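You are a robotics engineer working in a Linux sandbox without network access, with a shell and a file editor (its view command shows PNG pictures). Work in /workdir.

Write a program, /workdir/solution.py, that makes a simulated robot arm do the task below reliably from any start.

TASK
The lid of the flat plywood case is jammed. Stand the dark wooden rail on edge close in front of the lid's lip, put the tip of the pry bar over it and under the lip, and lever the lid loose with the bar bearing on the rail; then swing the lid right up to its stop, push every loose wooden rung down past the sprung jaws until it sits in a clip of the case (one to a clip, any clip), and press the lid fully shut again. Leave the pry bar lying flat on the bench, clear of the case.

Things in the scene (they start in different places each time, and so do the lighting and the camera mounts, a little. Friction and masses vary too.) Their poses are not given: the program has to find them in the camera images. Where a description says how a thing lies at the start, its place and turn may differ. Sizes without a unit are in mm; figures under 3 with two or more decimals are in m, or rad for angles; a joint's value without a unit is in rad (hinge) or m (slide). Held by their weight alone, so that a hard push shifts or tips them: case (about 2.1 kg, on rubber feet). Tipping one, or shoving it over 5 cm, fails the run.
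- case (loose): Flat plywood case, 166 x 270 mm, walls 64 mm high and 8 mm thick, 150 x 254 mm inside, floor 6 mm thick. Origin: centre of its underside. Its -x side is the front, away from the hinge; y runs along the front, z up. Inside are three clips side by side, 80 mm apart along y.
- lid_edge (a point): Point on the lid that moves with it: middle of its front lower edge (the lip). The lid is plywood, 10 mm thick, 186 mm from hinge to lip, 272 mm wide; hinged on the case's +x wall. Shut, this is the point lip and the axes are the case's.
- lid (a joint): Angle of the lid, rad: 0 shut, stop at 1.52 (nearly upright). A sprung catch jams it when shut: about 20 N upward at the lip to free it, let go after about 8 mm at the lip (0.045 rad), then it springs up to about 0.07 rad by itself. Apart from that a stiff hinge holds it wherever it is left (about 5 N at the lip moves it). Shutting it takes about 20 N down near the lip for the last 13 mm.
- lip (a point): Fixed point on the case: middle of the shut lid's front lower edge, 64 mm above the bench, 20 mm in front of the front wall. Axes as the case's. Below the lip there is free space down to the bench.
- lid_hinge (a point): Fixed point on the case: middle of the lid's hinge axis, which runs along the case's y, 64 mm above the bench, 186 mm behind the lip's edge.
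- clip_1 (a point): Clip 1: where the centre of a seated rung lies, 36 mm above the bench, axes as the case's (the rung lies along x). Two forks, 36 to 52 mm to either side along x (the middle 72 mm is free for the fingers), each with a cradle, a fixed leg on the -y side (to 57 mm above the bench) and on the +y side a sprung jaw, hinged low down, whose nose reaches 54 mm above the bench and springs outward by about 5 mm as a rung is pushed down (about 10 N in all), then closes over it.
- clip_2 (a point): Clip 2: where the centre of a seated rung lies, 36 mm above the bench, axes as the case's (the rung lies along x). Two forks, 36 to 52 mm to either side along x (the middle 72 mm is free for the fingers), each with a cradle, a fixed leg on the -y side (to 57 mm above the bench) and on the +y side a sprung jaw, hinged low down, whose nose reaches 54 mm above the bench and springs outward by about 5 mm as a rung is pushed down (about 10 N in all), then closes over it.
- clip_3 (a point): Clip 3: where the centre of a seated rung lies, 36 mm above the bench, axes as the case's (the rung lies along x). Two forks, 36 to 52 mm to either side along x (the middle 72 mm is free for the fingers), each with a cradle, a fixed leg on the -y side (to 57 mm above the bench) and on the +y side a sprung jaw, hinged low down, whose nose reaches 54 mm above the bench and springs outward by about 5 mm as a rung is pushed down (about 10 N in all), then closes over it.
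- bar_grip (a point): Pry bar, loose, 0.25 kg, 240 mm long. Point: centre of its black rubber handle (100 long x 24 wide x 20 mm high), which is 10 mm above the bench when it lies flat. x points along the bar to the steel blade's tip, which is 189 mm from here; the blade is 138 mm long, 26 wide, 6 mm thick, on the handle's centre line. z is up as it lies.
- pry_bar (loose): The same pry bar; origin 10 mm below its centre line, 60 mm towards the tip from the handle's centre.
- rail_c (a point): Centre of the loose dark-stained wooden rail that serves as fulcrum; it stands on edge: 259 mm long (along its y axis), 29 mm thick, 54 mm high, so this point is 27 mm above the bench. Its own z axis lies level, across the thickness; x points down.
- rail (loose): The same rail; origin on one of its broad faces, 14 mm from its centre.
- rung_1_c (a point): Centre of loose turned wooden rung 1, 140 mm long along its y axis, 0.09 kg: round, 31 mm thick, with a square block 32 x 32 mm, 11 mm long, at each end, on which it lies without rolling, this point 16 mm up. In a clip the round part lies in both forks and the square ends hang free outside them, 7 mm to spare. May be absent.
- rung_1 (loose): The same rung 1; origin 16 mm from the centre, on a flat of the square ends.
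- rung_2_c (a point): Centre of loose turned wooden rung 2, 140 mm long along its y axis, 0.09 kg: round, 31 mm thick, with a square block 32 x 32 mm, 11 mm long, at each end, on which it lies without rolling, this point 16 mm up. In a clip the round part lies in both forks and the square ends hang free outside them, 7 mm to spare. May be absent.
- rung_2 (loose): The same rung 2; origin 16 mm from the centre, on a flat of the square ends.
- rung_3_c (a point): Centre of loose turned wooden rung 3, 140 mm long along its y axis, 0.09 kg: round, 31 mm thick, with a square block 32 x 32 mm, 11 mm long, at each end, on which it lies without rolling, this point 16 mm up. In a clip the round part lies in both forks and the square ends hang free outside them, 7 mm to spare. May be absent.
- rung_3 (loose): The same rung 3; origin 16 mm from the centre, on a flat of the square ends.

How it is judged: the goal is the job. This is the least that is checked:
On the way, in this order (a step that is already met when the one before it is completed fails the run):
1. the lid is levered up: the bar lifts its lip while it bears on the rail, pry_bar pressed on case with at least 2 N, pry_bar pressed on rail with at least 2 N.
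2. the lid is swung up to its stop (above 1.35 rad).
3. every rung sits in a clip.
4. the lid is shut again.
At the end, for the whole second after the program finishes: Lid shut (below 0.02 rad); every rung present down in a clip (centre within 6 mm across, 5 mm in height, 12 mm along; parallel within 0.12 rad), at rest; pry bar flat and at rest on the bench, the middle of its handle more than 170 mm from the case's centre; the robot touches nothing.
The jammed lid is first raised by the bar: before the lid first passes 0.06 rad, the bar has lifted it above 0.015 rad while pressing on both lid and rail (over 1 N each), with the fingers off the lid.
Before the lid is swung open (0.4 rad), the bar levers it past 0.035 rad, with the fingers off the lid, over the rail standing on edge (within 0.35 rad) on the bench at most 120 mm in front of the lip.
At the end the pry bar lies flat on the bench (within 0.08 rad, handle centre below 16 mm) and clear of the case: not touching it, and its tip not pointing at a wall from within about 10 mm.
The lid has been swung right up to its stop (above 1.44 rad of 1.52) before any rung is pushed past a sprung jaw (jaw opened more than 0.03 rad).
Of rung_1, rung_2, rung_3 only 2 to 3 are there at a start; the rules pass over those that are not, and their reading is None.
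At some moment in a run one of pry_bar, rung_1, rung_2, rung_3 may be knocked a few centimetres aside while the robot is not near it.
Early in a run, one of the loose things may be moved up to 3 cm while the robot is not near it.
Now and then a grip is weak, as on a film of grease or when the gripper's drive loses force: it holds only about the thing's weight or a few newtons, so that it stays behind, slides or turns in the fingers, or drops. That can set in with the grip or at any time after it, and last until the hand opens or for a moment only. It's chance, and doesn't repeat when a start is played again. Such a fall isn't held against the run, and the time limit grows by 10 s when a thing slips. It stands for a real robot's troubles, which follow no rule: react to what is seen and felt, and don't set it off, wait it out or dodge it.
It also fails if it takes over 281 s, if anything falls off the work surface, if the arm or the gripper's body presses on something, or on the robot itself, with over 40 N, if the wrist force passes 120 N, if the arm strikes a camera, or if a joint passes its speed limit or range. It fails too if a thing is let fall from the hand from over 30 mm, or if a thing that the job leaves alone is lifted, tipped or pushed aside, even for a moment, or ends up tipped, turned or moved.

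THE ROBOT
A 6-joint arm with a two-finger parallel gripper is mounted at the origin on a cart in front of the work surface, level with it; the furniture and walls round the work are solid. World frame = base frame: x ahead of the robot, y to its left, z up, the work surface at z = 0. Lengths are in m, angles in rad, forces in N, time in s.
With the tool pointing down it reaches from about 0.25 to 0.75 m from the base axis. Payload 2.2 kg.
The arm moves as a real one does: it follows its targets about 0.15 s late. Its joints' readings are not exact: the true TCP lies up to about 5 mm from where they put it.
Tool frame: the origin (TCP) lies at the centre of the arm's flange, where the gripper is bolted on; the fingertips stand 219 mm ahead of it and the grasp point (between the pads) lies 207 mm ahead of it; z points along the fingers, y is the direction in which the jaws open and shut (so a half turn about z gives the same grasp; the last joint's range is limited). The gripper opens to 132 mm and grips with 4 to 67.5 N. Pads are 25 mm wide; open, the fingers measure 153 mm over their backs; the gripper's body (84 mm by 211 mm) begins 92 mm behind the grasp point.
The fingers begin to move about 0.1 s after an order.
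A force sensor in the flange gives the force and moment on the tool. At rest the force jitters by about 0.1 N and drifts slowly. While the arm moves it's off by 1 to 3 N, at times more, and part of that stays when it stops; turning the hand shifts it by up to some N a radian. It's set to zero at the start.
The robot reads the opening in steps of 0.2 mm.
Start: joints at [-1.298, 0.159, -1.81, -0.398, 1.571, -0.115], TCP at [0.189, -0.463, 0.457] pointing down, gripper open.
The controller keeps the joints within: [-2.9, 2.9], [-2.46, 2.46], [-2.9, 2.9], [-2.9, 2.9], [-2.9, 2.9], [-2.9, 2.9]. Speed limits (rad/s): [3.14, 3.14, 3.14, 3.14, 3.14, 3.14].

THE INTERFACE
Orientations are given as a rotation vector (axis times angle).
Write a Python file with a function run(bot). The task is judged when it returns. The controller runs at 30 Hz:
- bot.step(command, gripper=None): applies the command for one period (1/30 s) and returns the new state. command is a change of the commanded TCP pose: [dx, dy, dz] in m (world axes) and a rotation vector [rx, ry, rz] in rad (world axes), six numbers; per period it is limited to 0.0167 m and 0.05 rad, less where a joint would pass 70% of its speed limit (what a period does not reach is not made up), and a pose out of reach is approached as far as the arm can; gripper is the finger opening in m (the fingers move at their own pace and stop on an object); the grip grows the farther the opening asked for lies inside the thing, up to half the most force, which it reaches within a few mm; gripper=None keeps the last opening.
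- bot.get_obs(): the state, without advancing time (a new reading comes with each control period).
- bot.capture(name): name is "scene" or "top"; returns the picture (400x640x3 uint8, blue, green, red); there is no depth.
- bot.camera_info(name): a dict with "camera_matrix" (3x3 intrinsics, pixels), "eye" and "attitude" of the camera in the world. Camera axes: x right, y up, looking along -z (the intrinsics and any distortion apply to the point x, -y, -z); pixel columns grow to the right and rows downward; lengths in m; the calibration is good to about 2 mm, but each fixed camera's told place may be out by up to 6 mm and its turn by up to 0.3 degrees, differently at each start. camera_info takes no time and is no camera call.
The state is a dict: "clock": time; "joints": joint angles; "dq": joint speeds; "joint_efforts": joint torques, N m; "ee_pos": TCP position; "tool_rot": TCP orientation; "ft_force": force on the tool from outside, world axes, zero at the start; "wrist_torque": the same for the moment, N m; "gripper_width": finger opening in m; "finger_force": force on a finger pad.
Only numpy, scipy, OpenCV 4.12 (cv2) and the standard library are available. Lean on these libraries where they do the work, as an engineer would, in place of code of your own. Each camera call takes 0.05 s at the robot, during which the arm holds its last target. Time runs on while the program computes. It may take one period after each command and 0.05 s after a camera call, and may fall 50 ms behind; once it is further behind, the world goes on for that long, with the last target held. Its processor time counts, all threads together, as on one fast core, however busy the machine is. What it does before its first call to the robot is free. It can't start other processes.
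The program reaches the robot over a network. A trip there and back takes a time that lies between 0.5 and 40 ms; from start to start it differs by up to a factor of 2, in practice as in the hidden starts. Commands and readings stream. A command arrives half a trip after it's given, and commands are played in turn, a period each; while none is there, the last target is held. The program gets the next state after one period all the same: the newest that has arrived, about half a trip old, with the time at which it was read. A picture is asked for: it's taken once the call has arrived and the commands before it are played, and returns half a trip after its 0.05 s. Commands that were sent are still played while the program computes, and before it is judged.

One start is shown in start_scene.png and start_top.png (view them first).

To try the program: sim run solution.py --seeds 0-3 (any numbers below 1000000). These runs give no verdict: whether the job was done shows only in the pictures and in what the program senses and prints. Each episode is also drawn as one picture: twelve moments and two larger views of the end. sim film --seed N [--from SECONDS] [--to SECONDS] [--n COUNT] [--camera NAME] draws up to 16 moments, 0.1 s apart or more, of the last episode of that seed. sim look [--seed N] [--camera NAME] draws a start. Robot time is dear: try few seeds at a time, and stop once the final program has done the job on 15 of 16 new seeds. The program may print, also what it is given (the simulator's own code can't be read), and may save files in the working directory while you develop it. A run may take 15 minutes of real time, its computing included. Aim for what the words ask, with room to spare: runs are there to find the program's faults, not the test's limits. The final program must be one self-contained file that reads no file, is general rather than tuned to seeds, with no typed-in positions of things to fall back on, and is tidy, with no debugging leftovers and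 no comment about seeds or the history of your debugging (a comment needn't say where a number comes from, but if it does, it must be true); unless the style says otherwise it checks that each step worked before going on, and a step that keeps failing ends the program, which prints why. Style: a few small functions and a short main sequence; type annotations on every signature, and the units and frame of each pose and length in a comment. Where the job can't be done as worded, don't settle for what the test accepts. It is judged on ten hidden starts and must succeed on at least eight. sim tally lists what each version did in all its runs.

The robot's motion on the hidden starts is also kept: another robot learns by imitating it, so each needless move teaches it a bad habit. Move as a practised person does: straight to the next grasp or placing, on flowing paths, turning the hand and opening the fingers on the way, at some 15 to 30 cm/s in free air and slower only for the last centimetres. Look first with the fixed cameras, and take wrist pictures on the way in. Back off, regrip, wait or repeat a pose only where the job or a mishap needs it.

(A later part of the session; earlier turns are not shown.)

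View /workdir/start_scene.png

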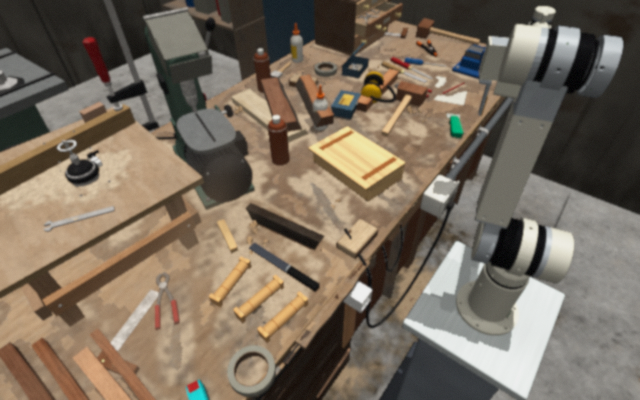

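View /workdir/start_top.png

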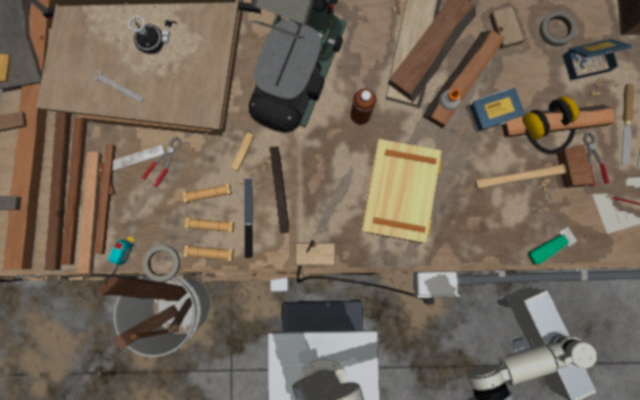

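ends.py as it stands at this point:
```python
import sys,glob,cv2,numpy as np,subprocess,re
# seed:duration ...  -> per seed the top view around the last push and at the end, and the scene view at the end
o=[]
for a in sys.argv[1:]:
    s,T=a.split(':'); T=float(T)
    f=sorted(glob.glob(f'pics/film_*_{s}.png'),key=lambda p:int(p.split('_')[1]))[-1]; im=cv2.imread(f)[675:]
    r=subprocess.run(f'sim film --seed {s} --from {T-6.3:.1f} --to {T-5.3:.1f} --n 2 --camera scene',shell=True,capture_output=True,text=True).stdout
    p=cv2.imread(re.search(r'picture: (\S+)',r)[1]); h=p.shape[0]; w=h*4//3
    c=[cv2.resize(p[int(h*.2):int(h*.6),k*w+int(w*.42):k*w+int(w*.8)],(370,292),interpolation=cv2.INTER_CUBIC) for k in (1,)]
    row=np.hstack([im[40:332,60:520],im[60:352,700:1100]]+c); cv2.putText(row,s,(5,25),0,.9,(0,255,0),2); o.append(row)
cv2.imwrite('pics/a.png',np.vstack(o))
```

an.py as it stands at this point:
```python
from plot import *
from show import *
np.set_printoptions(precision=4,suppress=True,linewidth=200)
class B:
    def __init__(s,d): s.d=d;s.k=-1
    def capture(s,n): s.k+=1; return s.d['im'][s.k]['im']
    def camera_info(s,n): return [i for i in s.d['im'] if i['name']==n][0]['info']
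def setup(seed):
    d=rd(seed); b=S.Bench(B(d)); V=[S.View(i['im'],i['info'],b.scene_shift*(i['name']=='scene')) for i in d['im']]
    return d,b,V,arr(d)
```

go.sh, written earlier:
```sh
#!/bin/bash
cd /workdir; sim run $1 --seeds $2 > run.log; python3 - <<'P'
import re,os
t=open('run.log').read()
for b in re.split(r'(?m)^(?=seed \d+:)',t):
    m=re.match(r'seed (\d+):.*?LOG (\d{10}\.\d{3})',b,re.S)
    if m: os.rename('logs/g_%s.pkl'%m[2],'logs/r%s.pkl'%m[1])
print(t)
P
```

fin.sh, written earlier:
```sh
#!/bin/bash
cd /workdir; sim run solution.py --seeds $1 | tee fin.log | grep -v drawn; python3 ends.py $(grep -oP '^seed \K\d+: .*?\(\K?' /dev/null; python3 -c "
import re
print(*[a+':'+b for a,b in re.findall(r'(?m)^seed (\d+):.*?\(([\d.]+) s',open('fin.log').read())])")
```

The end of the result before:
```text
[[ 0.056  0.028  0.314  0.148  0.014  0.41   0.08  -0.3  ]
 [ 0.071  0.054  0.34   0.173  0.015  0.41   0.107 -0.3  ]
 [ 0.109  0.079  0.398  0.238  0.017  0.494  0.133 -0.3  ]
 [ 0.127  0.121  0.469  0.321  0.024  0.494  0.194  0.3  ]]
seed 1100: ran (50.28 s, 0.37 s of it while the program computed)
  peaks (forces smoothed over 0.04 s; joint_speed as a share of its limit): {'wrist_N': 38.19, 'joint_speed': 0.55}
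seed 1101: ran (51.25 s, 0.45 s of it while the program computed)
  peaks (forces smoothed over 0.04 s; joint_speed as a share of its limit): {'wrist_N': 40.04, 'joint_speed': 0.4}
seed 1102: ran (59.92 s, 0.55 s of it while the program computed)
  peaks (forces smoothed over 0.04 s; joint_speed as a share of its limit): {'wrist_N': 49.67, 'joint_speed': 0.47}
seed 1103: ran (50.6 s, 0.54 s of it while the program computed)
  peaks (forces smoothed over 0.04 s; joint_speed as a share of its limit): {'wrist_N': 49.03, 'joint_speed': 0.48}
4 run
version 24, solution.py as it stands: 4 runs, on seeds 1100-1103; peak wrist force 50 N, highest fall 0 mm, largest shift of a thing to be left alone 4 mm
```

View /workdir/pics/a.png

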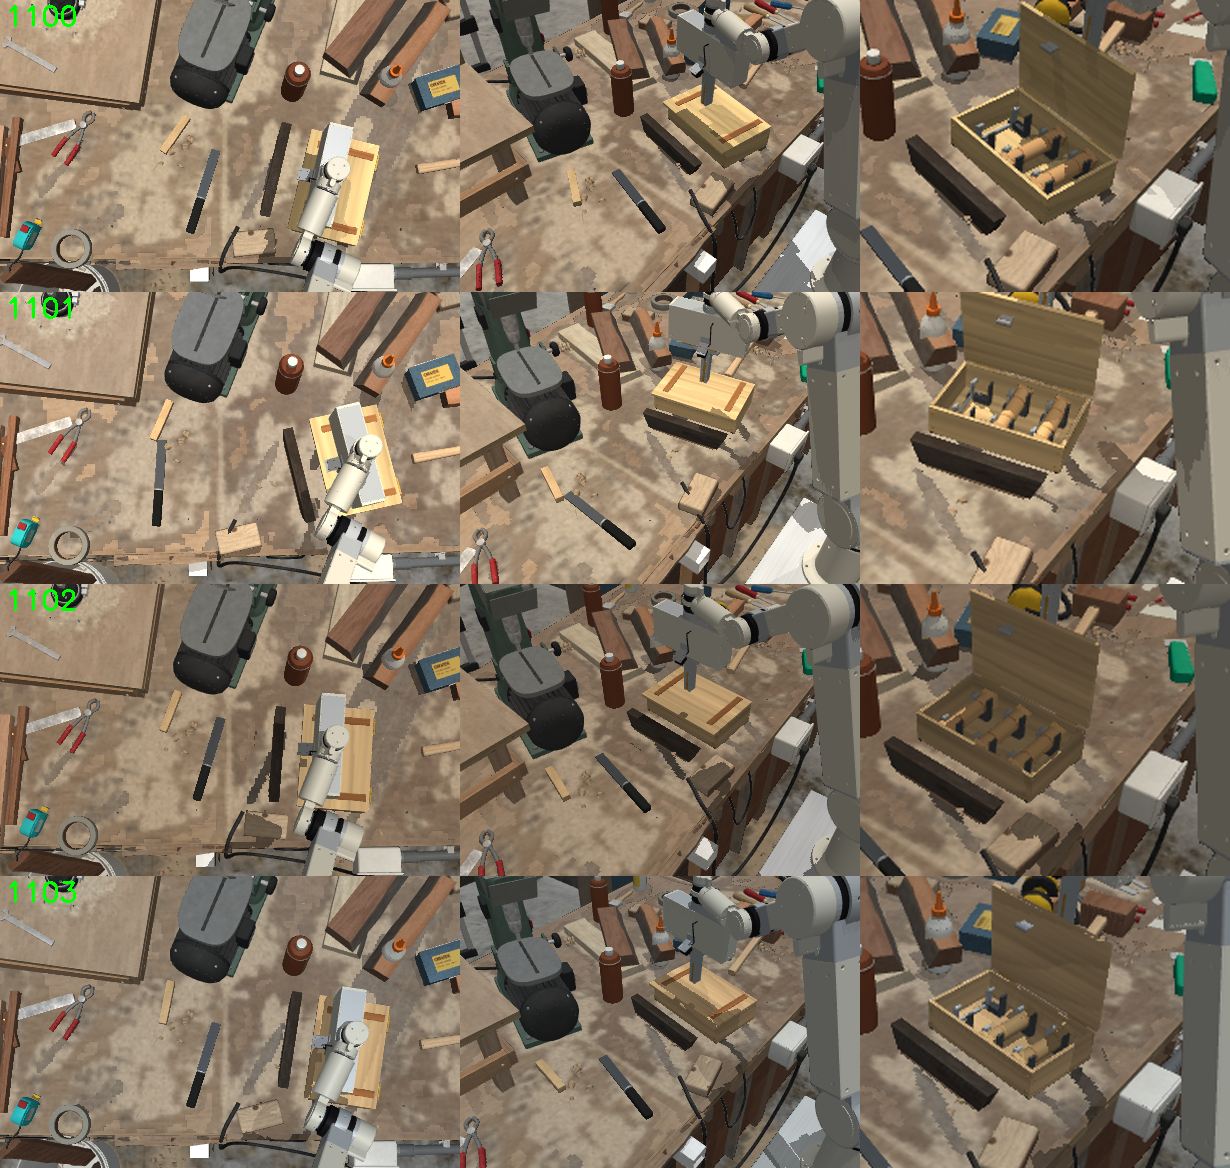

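```bash
cd /workdir && cat > crop.py <<'E'
import cv2,sys,re,subprocess,numpy as np
s,a,b=sys.argv[1:4]
r=subprocess.run(f'sim film --seed {s} --from {a} --to {b} --n 16 --camera top',shell=True,capture_output=True,text=True).stdout
p=cv2.imread(re.search(r'picture: (\S+)',r)[1]); o=[]
for r in range(4):
    row=[]
    for c in range(4):
        t=p[r*225:(r+1)*225,c*300:(c+1)*300]; x=cv2.resize(t[55:160,75:225],None,fx=2.5,fy=2.5,interpolation=cv2.INTER_CUBIC); x[:14,:60]=t[:14,:60]; row.append(x)
    o.append(np.hstack(row))
cv2.imwrite('pics/b.png',np.vstack(o))
E
python3 crop.py 1101 6 51
```

View /workdir/pics/b.png

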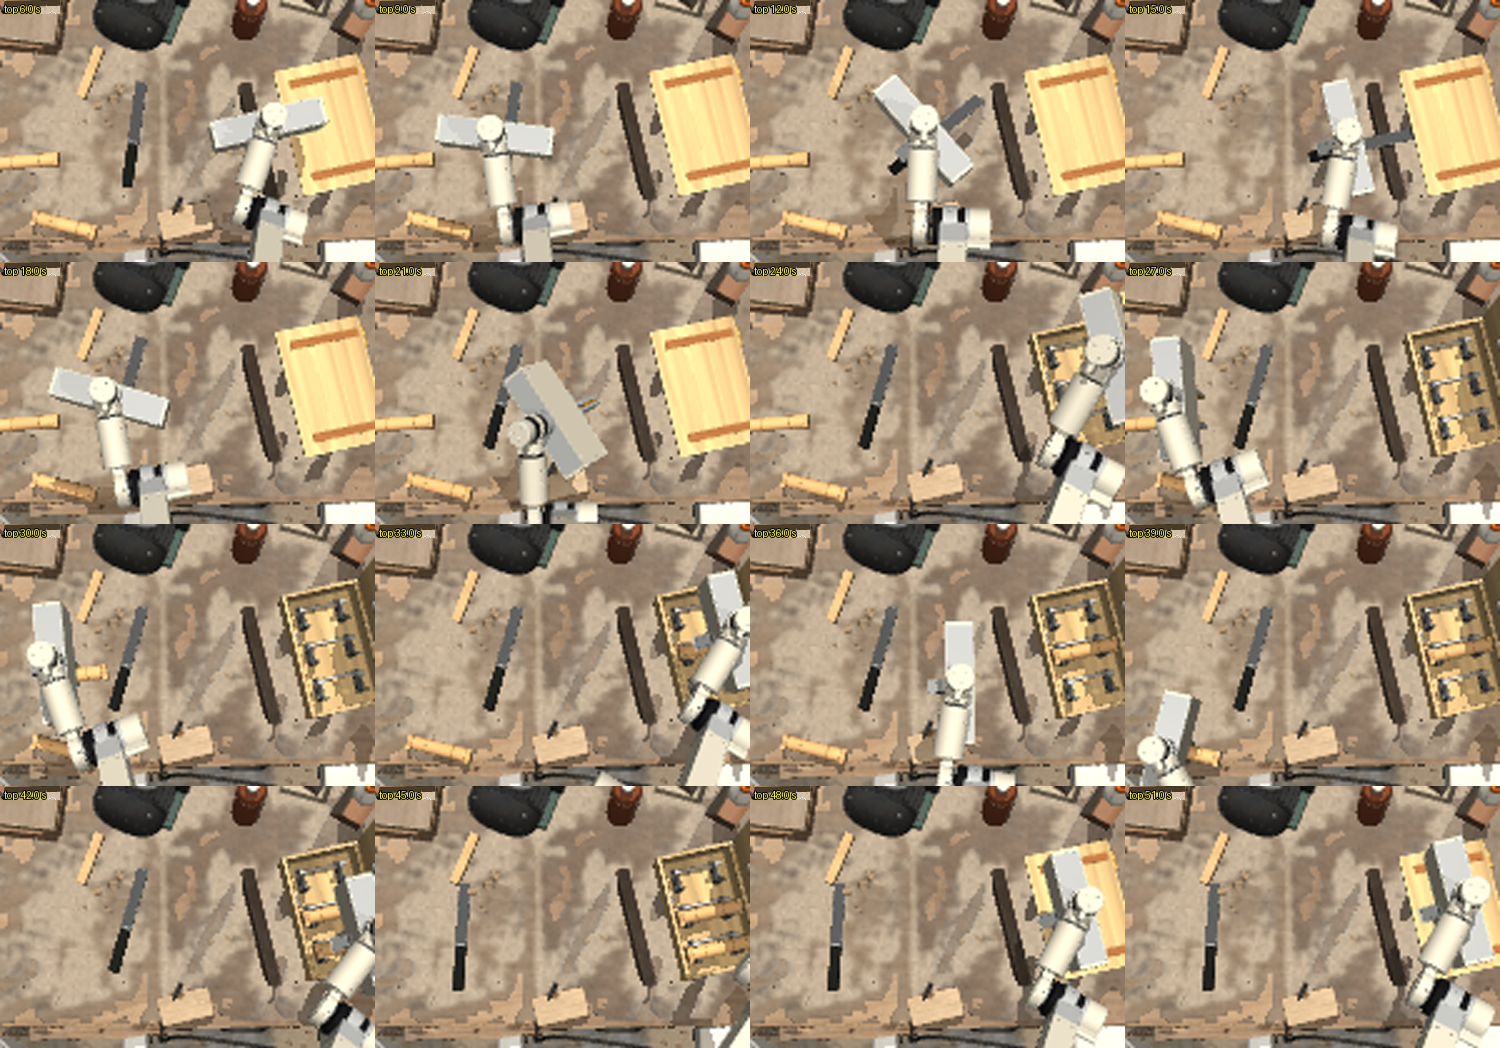

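```bash
cd /workdir && ./fin.sh 1104-1107; sim tally | tail -1
```

View /workdir/pics/a.png

```text
seed 1104: ran (53.63 s, 0.49 s of it while the program computed)
  peaks (forces smoothed over 0.04 s; joint_speed as a share of its limit): {'wrist_N': 37.63, 'joint_speed': 0.42}
seed 1105: ran (63.45 s, 0.57 s of it while the program computed)
  peaks (forces smoothed over 0.04 s; joint_speed as a share of its limit): {'wrist_N': 38.53, 'joint_speed': 0.49}
  printed:
    seating a rung: the thing slipped out of the fingers
seed 1106: ran (58.24 s, 0.52 s of it while the program computed)
  peaks (forces smoothed over 0.04 s; joint_speed as a share of its limit): {'wrist_N': 49.11, 'joint_speed': 0.46}
seed 1107: ran (49.22 s, 0.51 s of it while the program computed)
  peaks (forces smoothed over 0.04 s; joint_speed as a share of its limit): {'wrist_N': 41.49, 'joint_speed': 0.39}
4 run
version 24, solution.py as it stands: 8 runs, on seeds 1100-1107; peak wrist force 50 N, highest fall 0 mm, largest shift of a thing to be left alone 4 mm
```

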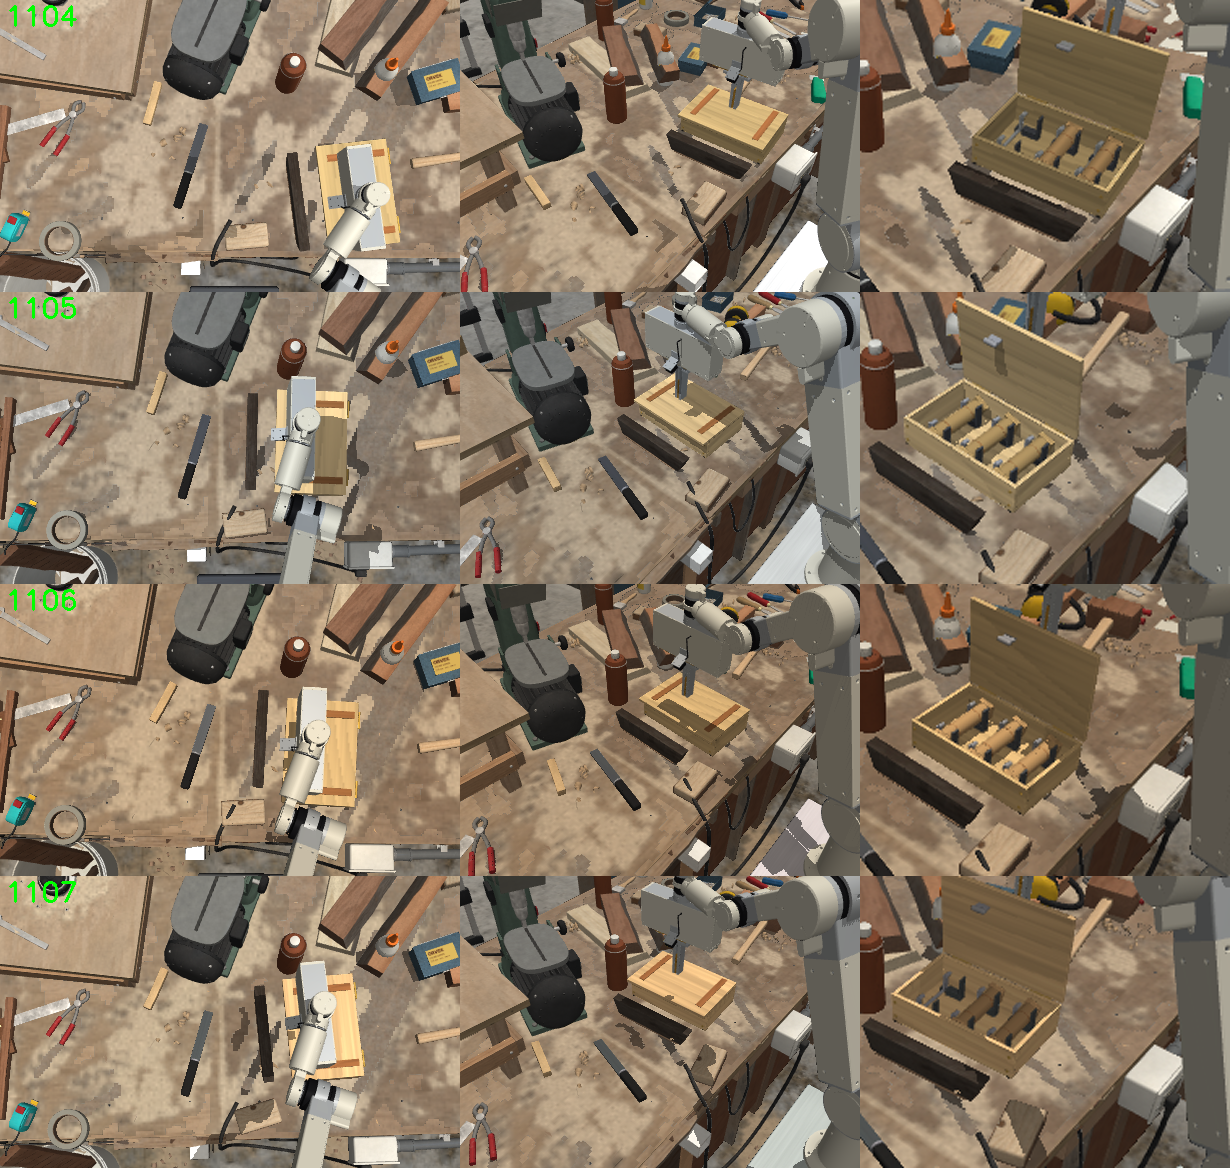

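```bash
cd /workdir && ./fin.sh 1108-1111; sim tally | tail -1
```

View /workdir/pics/a.png

```text
seed 1108: ran (52.33 s, 0.63 s of it while the program computed)
  peaks (forces smoothed over 0.04 s; joint_speed as a share of its limit): {'wrist_N': 46.76, 'joint_speed': 0.36}
seed 1109: ran (1.85 s, 0.35 s of it while the program computed)
  peaks (forces smoothed over 0.04 s; joint_speed as a share of its limit): {'wrist_N': 0.18, 'joint_speed': 0.0}
  printed:
    stopped: a stray block lies where the rail would have to stand
seed 1110: ran (51.3 s, 0.42 s of it while the program computed)
  peaks (forces smoothed over 0.04 s; joint_speed as a share of its limit): {'wrist_N': 39.15, 'joint_speed': 0.54}
seed 1111: ran (55.89 s, 0.43 s of it while the program computed)
  peaks (forces smoothed over 0.04 s; joint_speed as a share of its limit): {'wrist_N': 43.6, 'joint_speed': 0.37}
4 run
version 24, solution.py as it stands: 12 runs, on seeds 1100-1111; peak wrist force 50 N, highest fall 0 mm, largest shift of a thing to be left alone 4 mm
Traceback (most recent call last):
  File "/workdir/ends.py", line 6, in <module>
    f=sorted(glob.glob(f'pics/film_*_{s}.png'),key=lambda p:int(p.split('_')[1]))[-1]; im=cv2.imread(f)[675:]
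      ~~~~~~~~~~~~~~~~~~~~~~~~~~~~~~~~~~~~~~~~~~~~~~~~~~~~~~~~~~~~~~~~~~~~~~~~~~~^^^^
IndexError: list index out of range
```

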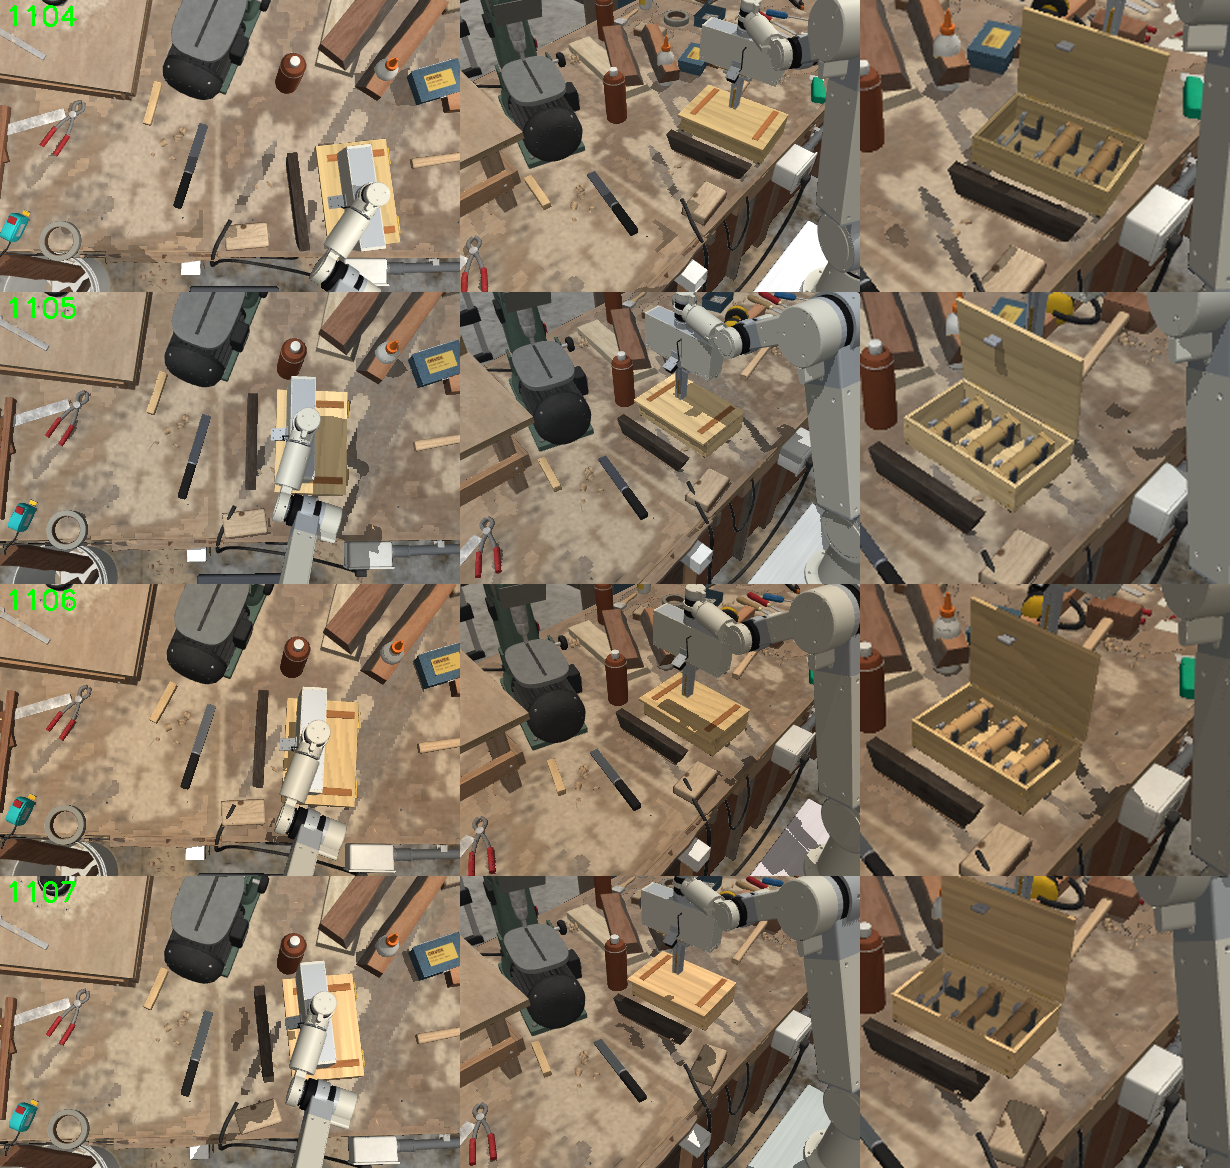

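```bash
cd /workdir && python3 ends.py 1108:52.33 1110:51.3 1111:55.89; sim look --seed 1109 --camera top; cat util.py; ls; ls data 2>/dev/null | head -3
```

View /workdir/pics/a.png

```text
picture: /workdir/pics/look_4.png
import pickle,cv2,numpy as np
from scipy.spatial.transform import Rotation as R
def load(s): return pickle.load(open(f'data/s{s}.pkl','rb'))
def proj(info,P):
    P=np.asarray(P,float)
    c=(P-info['eye'])@R.from_rotvec(info['attitude']).as_matrix()
    K=info['camera_matrix']
    return np.stack([K[0,0]*c[...,0]/-c[...,2]+K[0,2],K[1,1]*c[...,1]/c[...,2]+K[1,2]],-1)
def rect(im,info,z,x0=0.2,x1=0.8,y0=-0.45,y1=0.6,res=0.001):
    xs=np.arange(x1,x0,-res); ys=np.arange(y1,y0,-res)
    X,Y=np.meshgrid(xs,ys,indexing='ij')
    uv=proj(info,np.stack([X,Y,np.full_like(X,z)],-1)).astype(np.float32)
    return cv2.remap(im,uv[...,0],uv[...,1],cv2.INTER_CUBIC)
an.py
benches.pkl
crop.py
data
dev.py
e1.py
e2.py
e40.py
e41.py
e42.py
e43.py
ed.py
ends.py
f1.py
fin.log
fin.sh
g.log
go.sh
gr.py
grab.py
inj.py
ins.py
keep1.py
kin.py
lev.py
logs
mont.py
mot.py
mv.py
pics
plot.py
pt.py
rec.py
ren.py
replay.py
run.log
seat2.py
seated.py
show.py
solution.py
start_scene.png
start_top.png
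t1.py
t10.py
t11.py
t12.py
t13.py
t14.py
t15.py
t16.py
t17.py
t18.py
t19.py
t2.py
t20.py
t21.py
t22.py
t23.py
t24.py
t25.py
t3.py
t3.txt
t4.py
t5.py
t6.py
t7.py
t8.py
t9.py
tops.py
util.py
v22.py
v23.py
vis.py
walls.py
bars.npy
coarse.pk
s0.pkl
```

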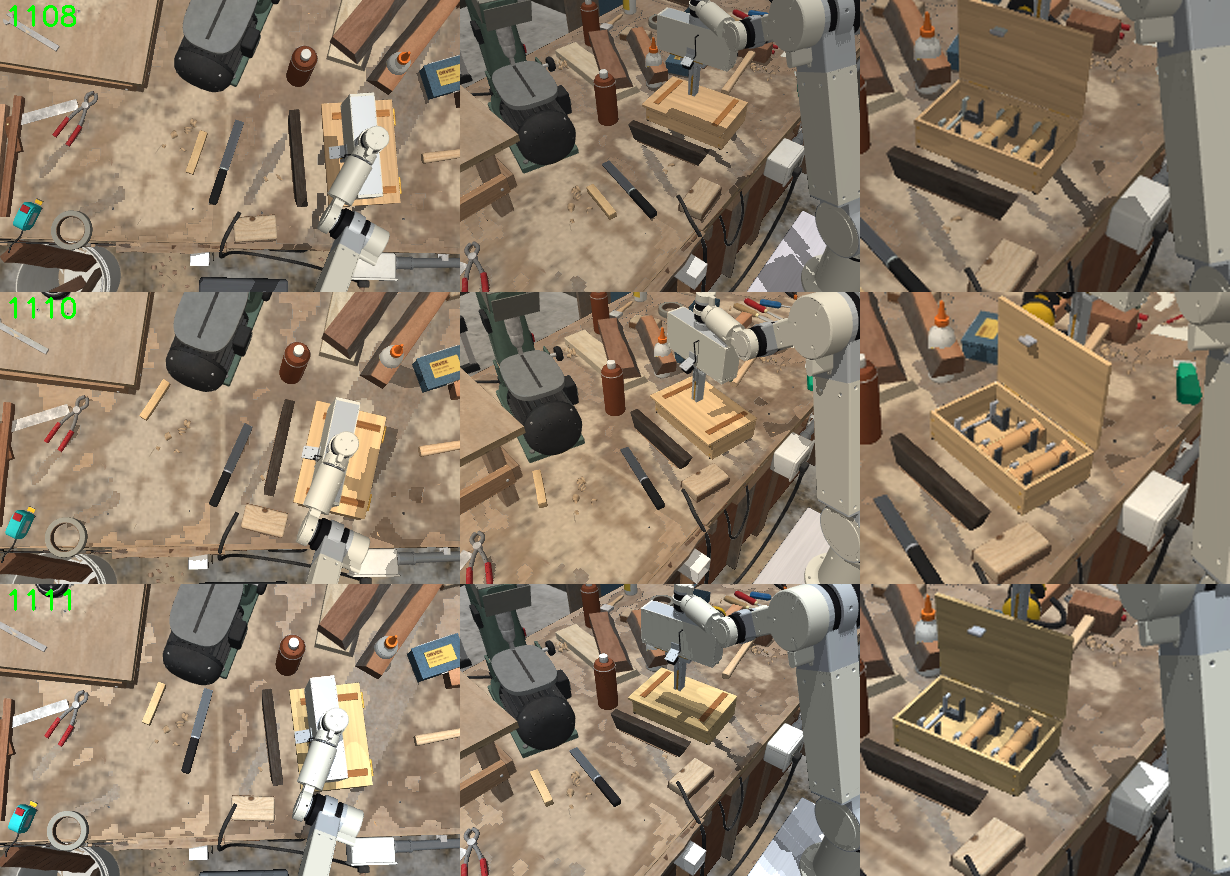

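```bash
cd /workdir && cat grab.py; cat go.sh; ./go.sh dev.py 1109 | tail -5; cat > t26.py <<'E'
from an import *
import util
o=[]
for s in (1109,10):
    if s==10:
        d=util.load(10)
        class B2:
            def capture(s,n): return d[n][0]
            def camera_info(s,n): return d[n+'_info']
        b=S.Bench(B2()); im,info=d['top'][0],d['top_info']
    else:
        d,b,V,A=setup(s) if False else (rd(s),None,None,None); b=S.Bench(B(d)); im,info=d['im'][0]['im'],d['im'][0]['info']
    print(s,'case',b.case,'offcut',b.offcut,'in case',S.to_thing(b.offcut,b.case),b.offcut[2]-b.case[2],'rail',b.rail.spot)
    v=S.View(im,info,np.zeros(3)); im=cv2.resize(im,None,fx=3,fy=3,interpolation=cv2.INTER_CUBIC)
    for sp,sz,col in [(S.shifted(b.case, S.LIP_X - S.RAIL_GAP - S.RAIL_THICK / 2, 0.0, np.pi / 2),S.RAIL.size,(255,255,0))]+[(*x,(0,0,255)) for x in b.clutter()]:
        q=v.project(S.to_world([[i*sz[0]/2,j*sz[1]/2,.018] for i,j in((1,1),(1,-1),(-1,-1),(-1,1))],sp)); cv2.polylines(im,[(q*3+1).round().astype(np.int32)],True,col,1)
    o.append(im[300:930,650:1450])
cv2.imwrite('pics/b.png',np.hstack(o))
E
python3 t26.py
```

View /workdir/pics/b.png

```text
import numpy as np, cv2, pickle, time, os, hashlib
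def run(bot):
    d={}
    for n in ("top","scene"):
        d[n]=[bot.capture(n) for _ in range(2)]
        d[n+"_info"]=bot.camera_info(n)
    d["obs"]=bot.get_obs()

    h="%.3f"%time.time()
    print(h, os.getcwd())
    pickle.dump(d,open("/workdir/data/g_%s.pkl"%h,"wb"))
#!/bin/bash
cd /workdir; sim run $1 --seeds $2 > run.log; python3 - <<'P'
import re,os
t=open('run.log').read()
for b in re.split(r'(?m)^(?=seed \d+:)',t):
    m=re.match(r'seed (\d+):.*?LOG (\d{10}\.\d{3})',b,re.S)
    if m: os.rename('logs/g_%s.pkl'%m[2],'logs/r%s.pkl'%m[1])
print(t)
P
  printed:
    stopped: a stray block lies where the rail would have to stand
    LOG 1799226459.416
1 run

1109 case [ 0.5219 -0.316  -1.4452] offcut [ 0.5097 -0.1349  1.2217] in case [-0.1812  0.0106] 2.666949968370499 rail [ 0.4921  0.0225 -0.1413]
10 case [ 0.5583 -0.2546 -1.7459] offcut [ 0.5234 -0.0685 -1.4835] in case [-0.1772 -0.0668] 0.26239353755659667 rail [0.5029 0.0388 0.1526]
```

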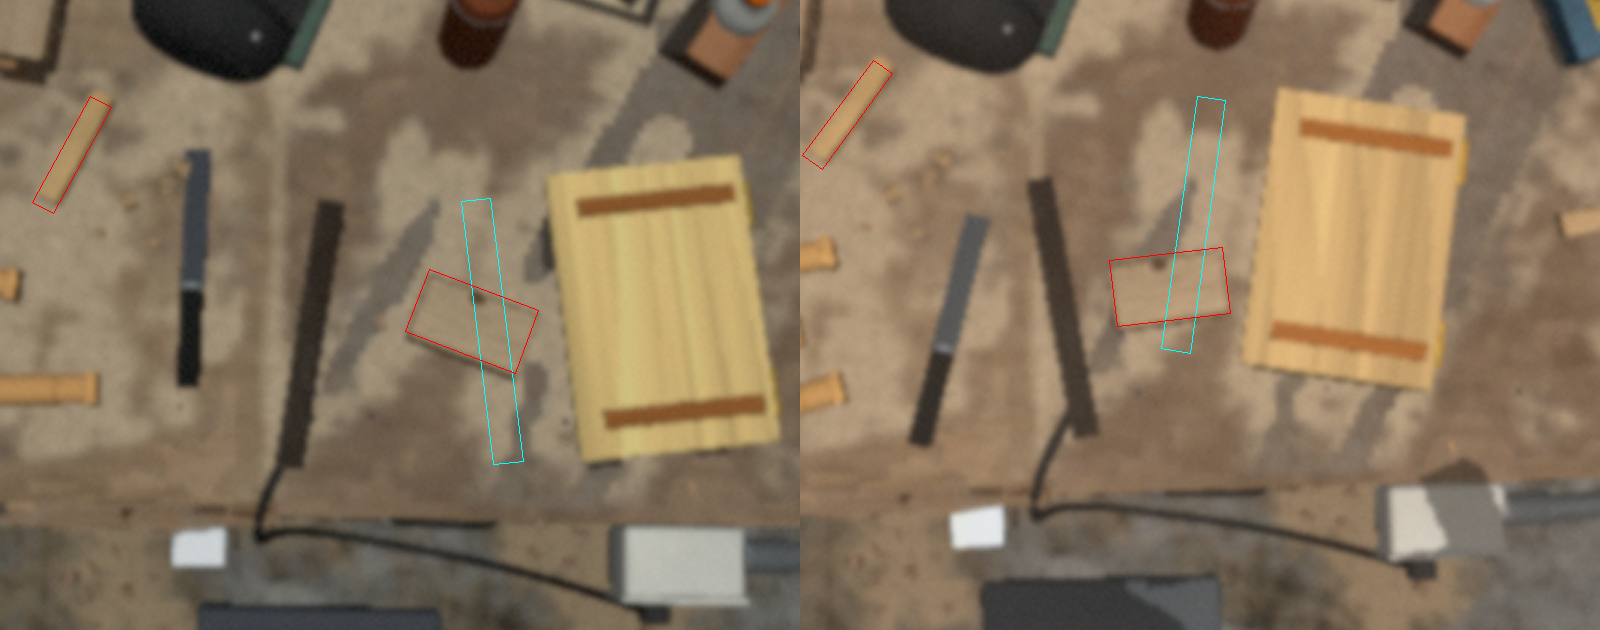

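```bash
cd /workdir && ./fin.sh 1112-1115; sim tally | tail -3
```

View /workdir/pics/a.png

```text
seed 1112: ran (57.28 s, 0.56 s of it while the program computed)
  peaks (forces smoothed over 0.04 s; joint_speed as a share of its limit): {'wrist_N': 49.27, 'joint_speed': 0.43}
seed 1113: ran (50.66 s, 0.42 s of it while the program computed)
  peaks (forces smoothed over 0.04 s; joint_speed as a share of its limit): {'wrist_N': 46.02, 'joint_speed': 0.38}
seed 1114: ran (59.0 s, 0.28 s of it while the program computed)
  peaks (forces smoothed over 0.04 s; joint_speed as a share of its limit): {'wrist_N': 39.83, 'joint_speed': 0.37}
seed 1115: ran (51.87 s, 0.41 s of it while the program computed)
  peaks (forces smoothed over 0.04 s; joint_speed as a share of its limit): {'wrist_N': 46.07, 'joint_speed': 0.5}
4 run
version 22, solution.py: 12 runs, on seeds 900-911; peak wrist force 55 N, highest fall 0 mm, largest shift of a thing to be left alone 0 mm
version 23, solution.py: 4 runs, on seeds 1000-1003; peak wrist force 56 N, highest fall 0 mm, largest shift of a thing to be left alone 21 mm
version 24, solution.py as it stands: 16 runs, on seeds 1100-1115; peak wrist force 50 N, highest fall 0 mm, largest shift of a thing to be left alone 4 mm
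```

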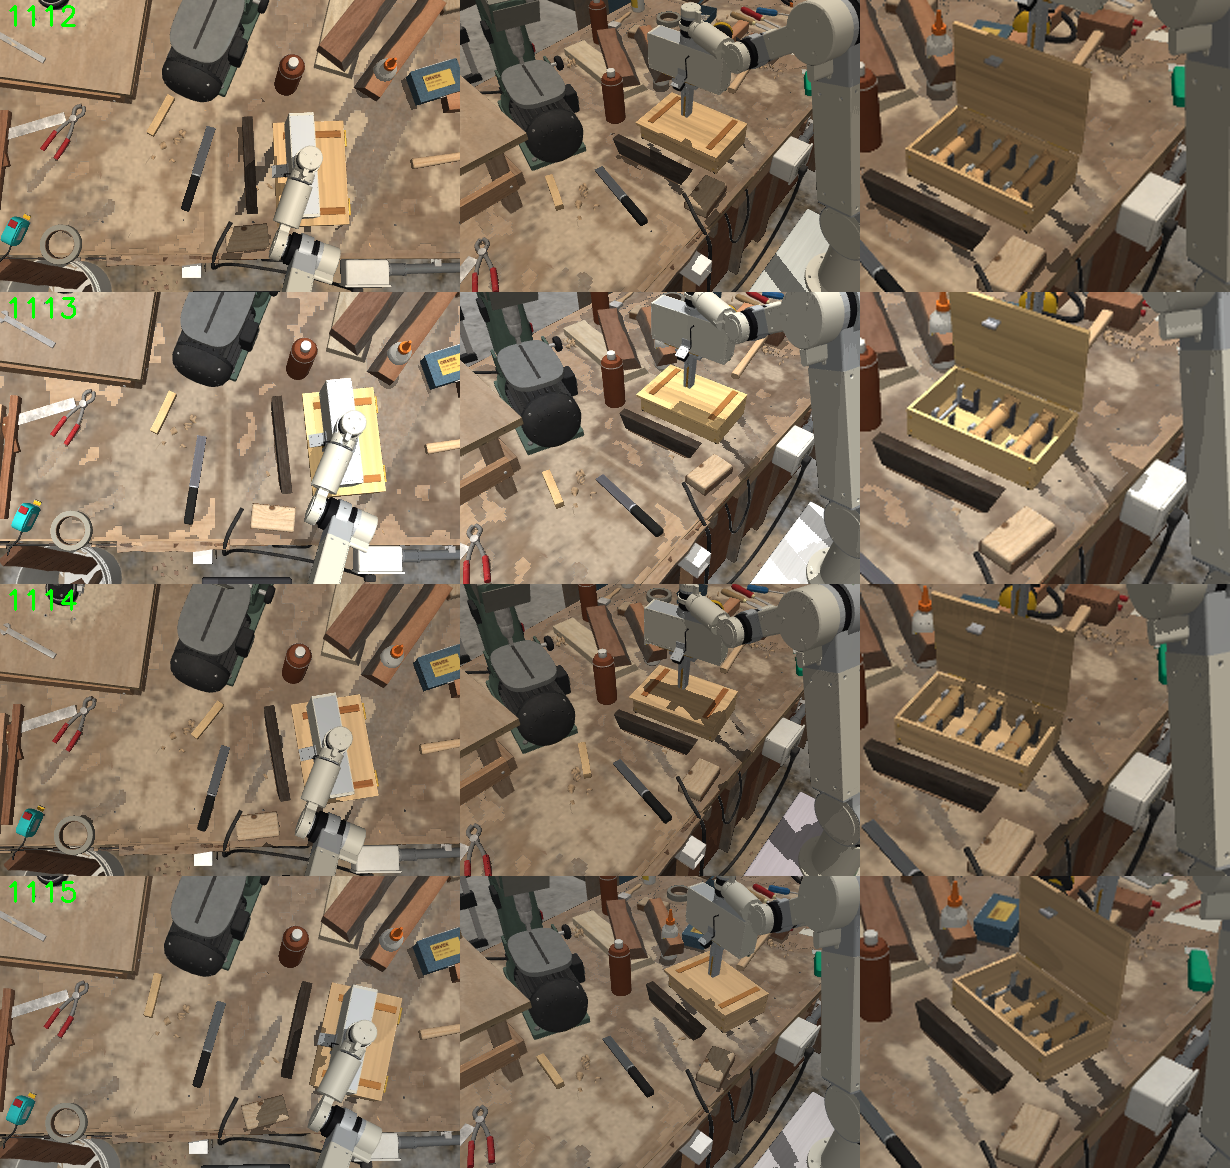

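```bash
cd /workdir && python3 - <<'E'
import cv2,subprocess,re,numpy as np,ast
T={1100:50.2,1101:51.2,1102:59.9,1103:50.5,1104:53.6,1105:63.4,1106:58.2,1107:49.2,1108:52.3,1110:51.2,1111:55.8,1112:57.2,1113:50.6,1114:58.9,1115:51.8}
o=[]
for s,t in T.items():
    r=subprocess.run(f'sim film --seed {s} --from 0 --to {t} --n 2 --camera top',shell=True,capture_output=True,text=True).stdout
    p=cv2.imread(re.search(r'picture: (\S+)',r)[1])
    a,b=[cv2.resize(p[115:320,k*600+150:k*600+400],None,fx=1.5,fy=1.5) for k in (0,1)]
    x=cv2.addWeighted(a,.25,cv2.convertScaleAbs(cv2.absdiff(a,b),alpha=4),1,0); cv2.putText(x,str(s),(3,18),0,.6,(0,255,0),2); o.append(x)
o.append(o[0]*0)
cv2.imwrite('pics/b.png',np.vstack([np.hstack(o[i:i+4]) for i in range(0,16,4)]))
src=open('solution.py').read(); t=ast.parse(src)
for f in ast.walk(t):
    if isinstance(f,ast.FunctionDef):
        if f.returns is None or any(a.annotation is None and a.arg!='self' for a in f.args.args): print('unannotated',f.name)
        if len(re.findall(r'\b'+f.name+r'\b',src))<2 and f.name not in('run',): print('unused',f.name)
for n in set(re.findall(r'\b[A-Z][A-Z_]{2,}\b',src)):
    if len(re.findall(r'\b'+n+r'\b',src))<2: print('once',n)
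E
grep -n -i "seed\|debug\|open(\|print(" solution.py; wc -l solution.py
```

View /workdir/pics/b.png

```text
once INTER_LINEAR
once INTER_CUBIC
once LUT
once BORDER_REPLICATE
once WARP_INVERSE_MAP
483:    def footprint(self) -> Footprint:
598:        return self.clutter() + [other.footprint() for other in others]
603:        return any(gap(*thing.footprint(), *other) < -0.008 for other in others)
965:    if (from_case < 0.19 or gap(*bar.footprint(), bench.case, CASE_SIZE) < 0.05
1308:            print(f"{name}: {mishap}")
1324:        print(f"stopped: {reason}")
1324 solution.py
```

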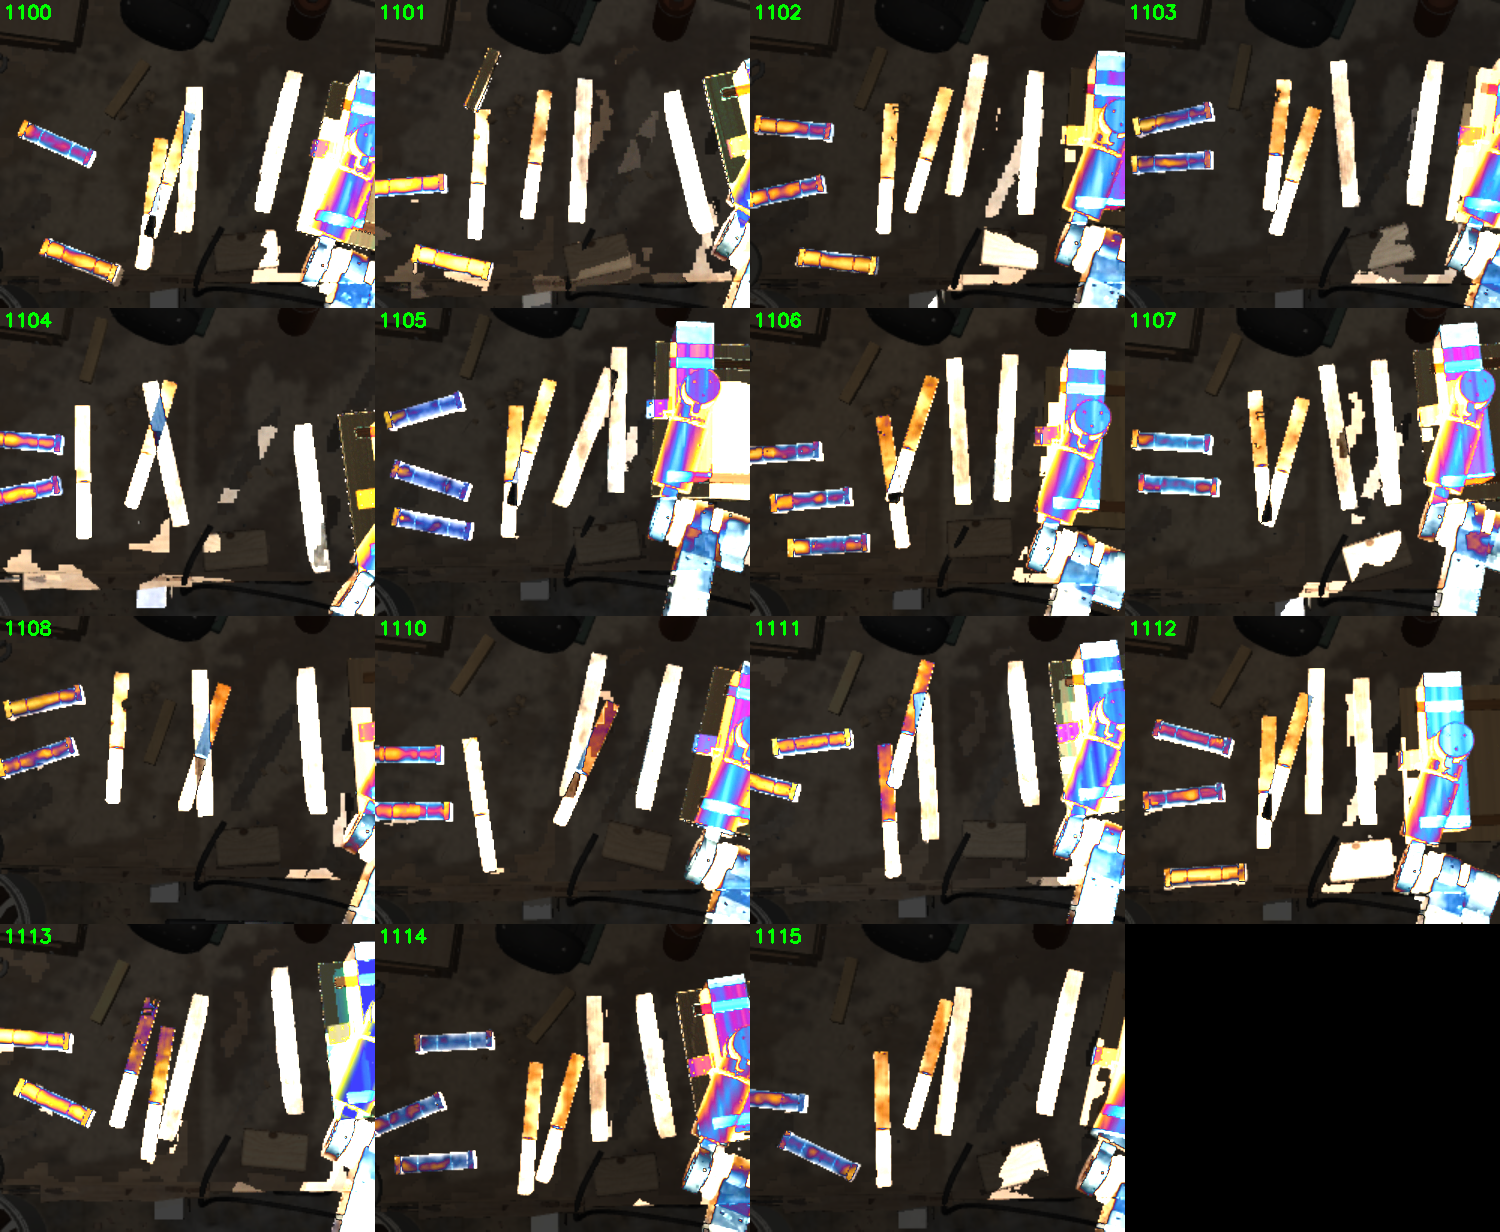

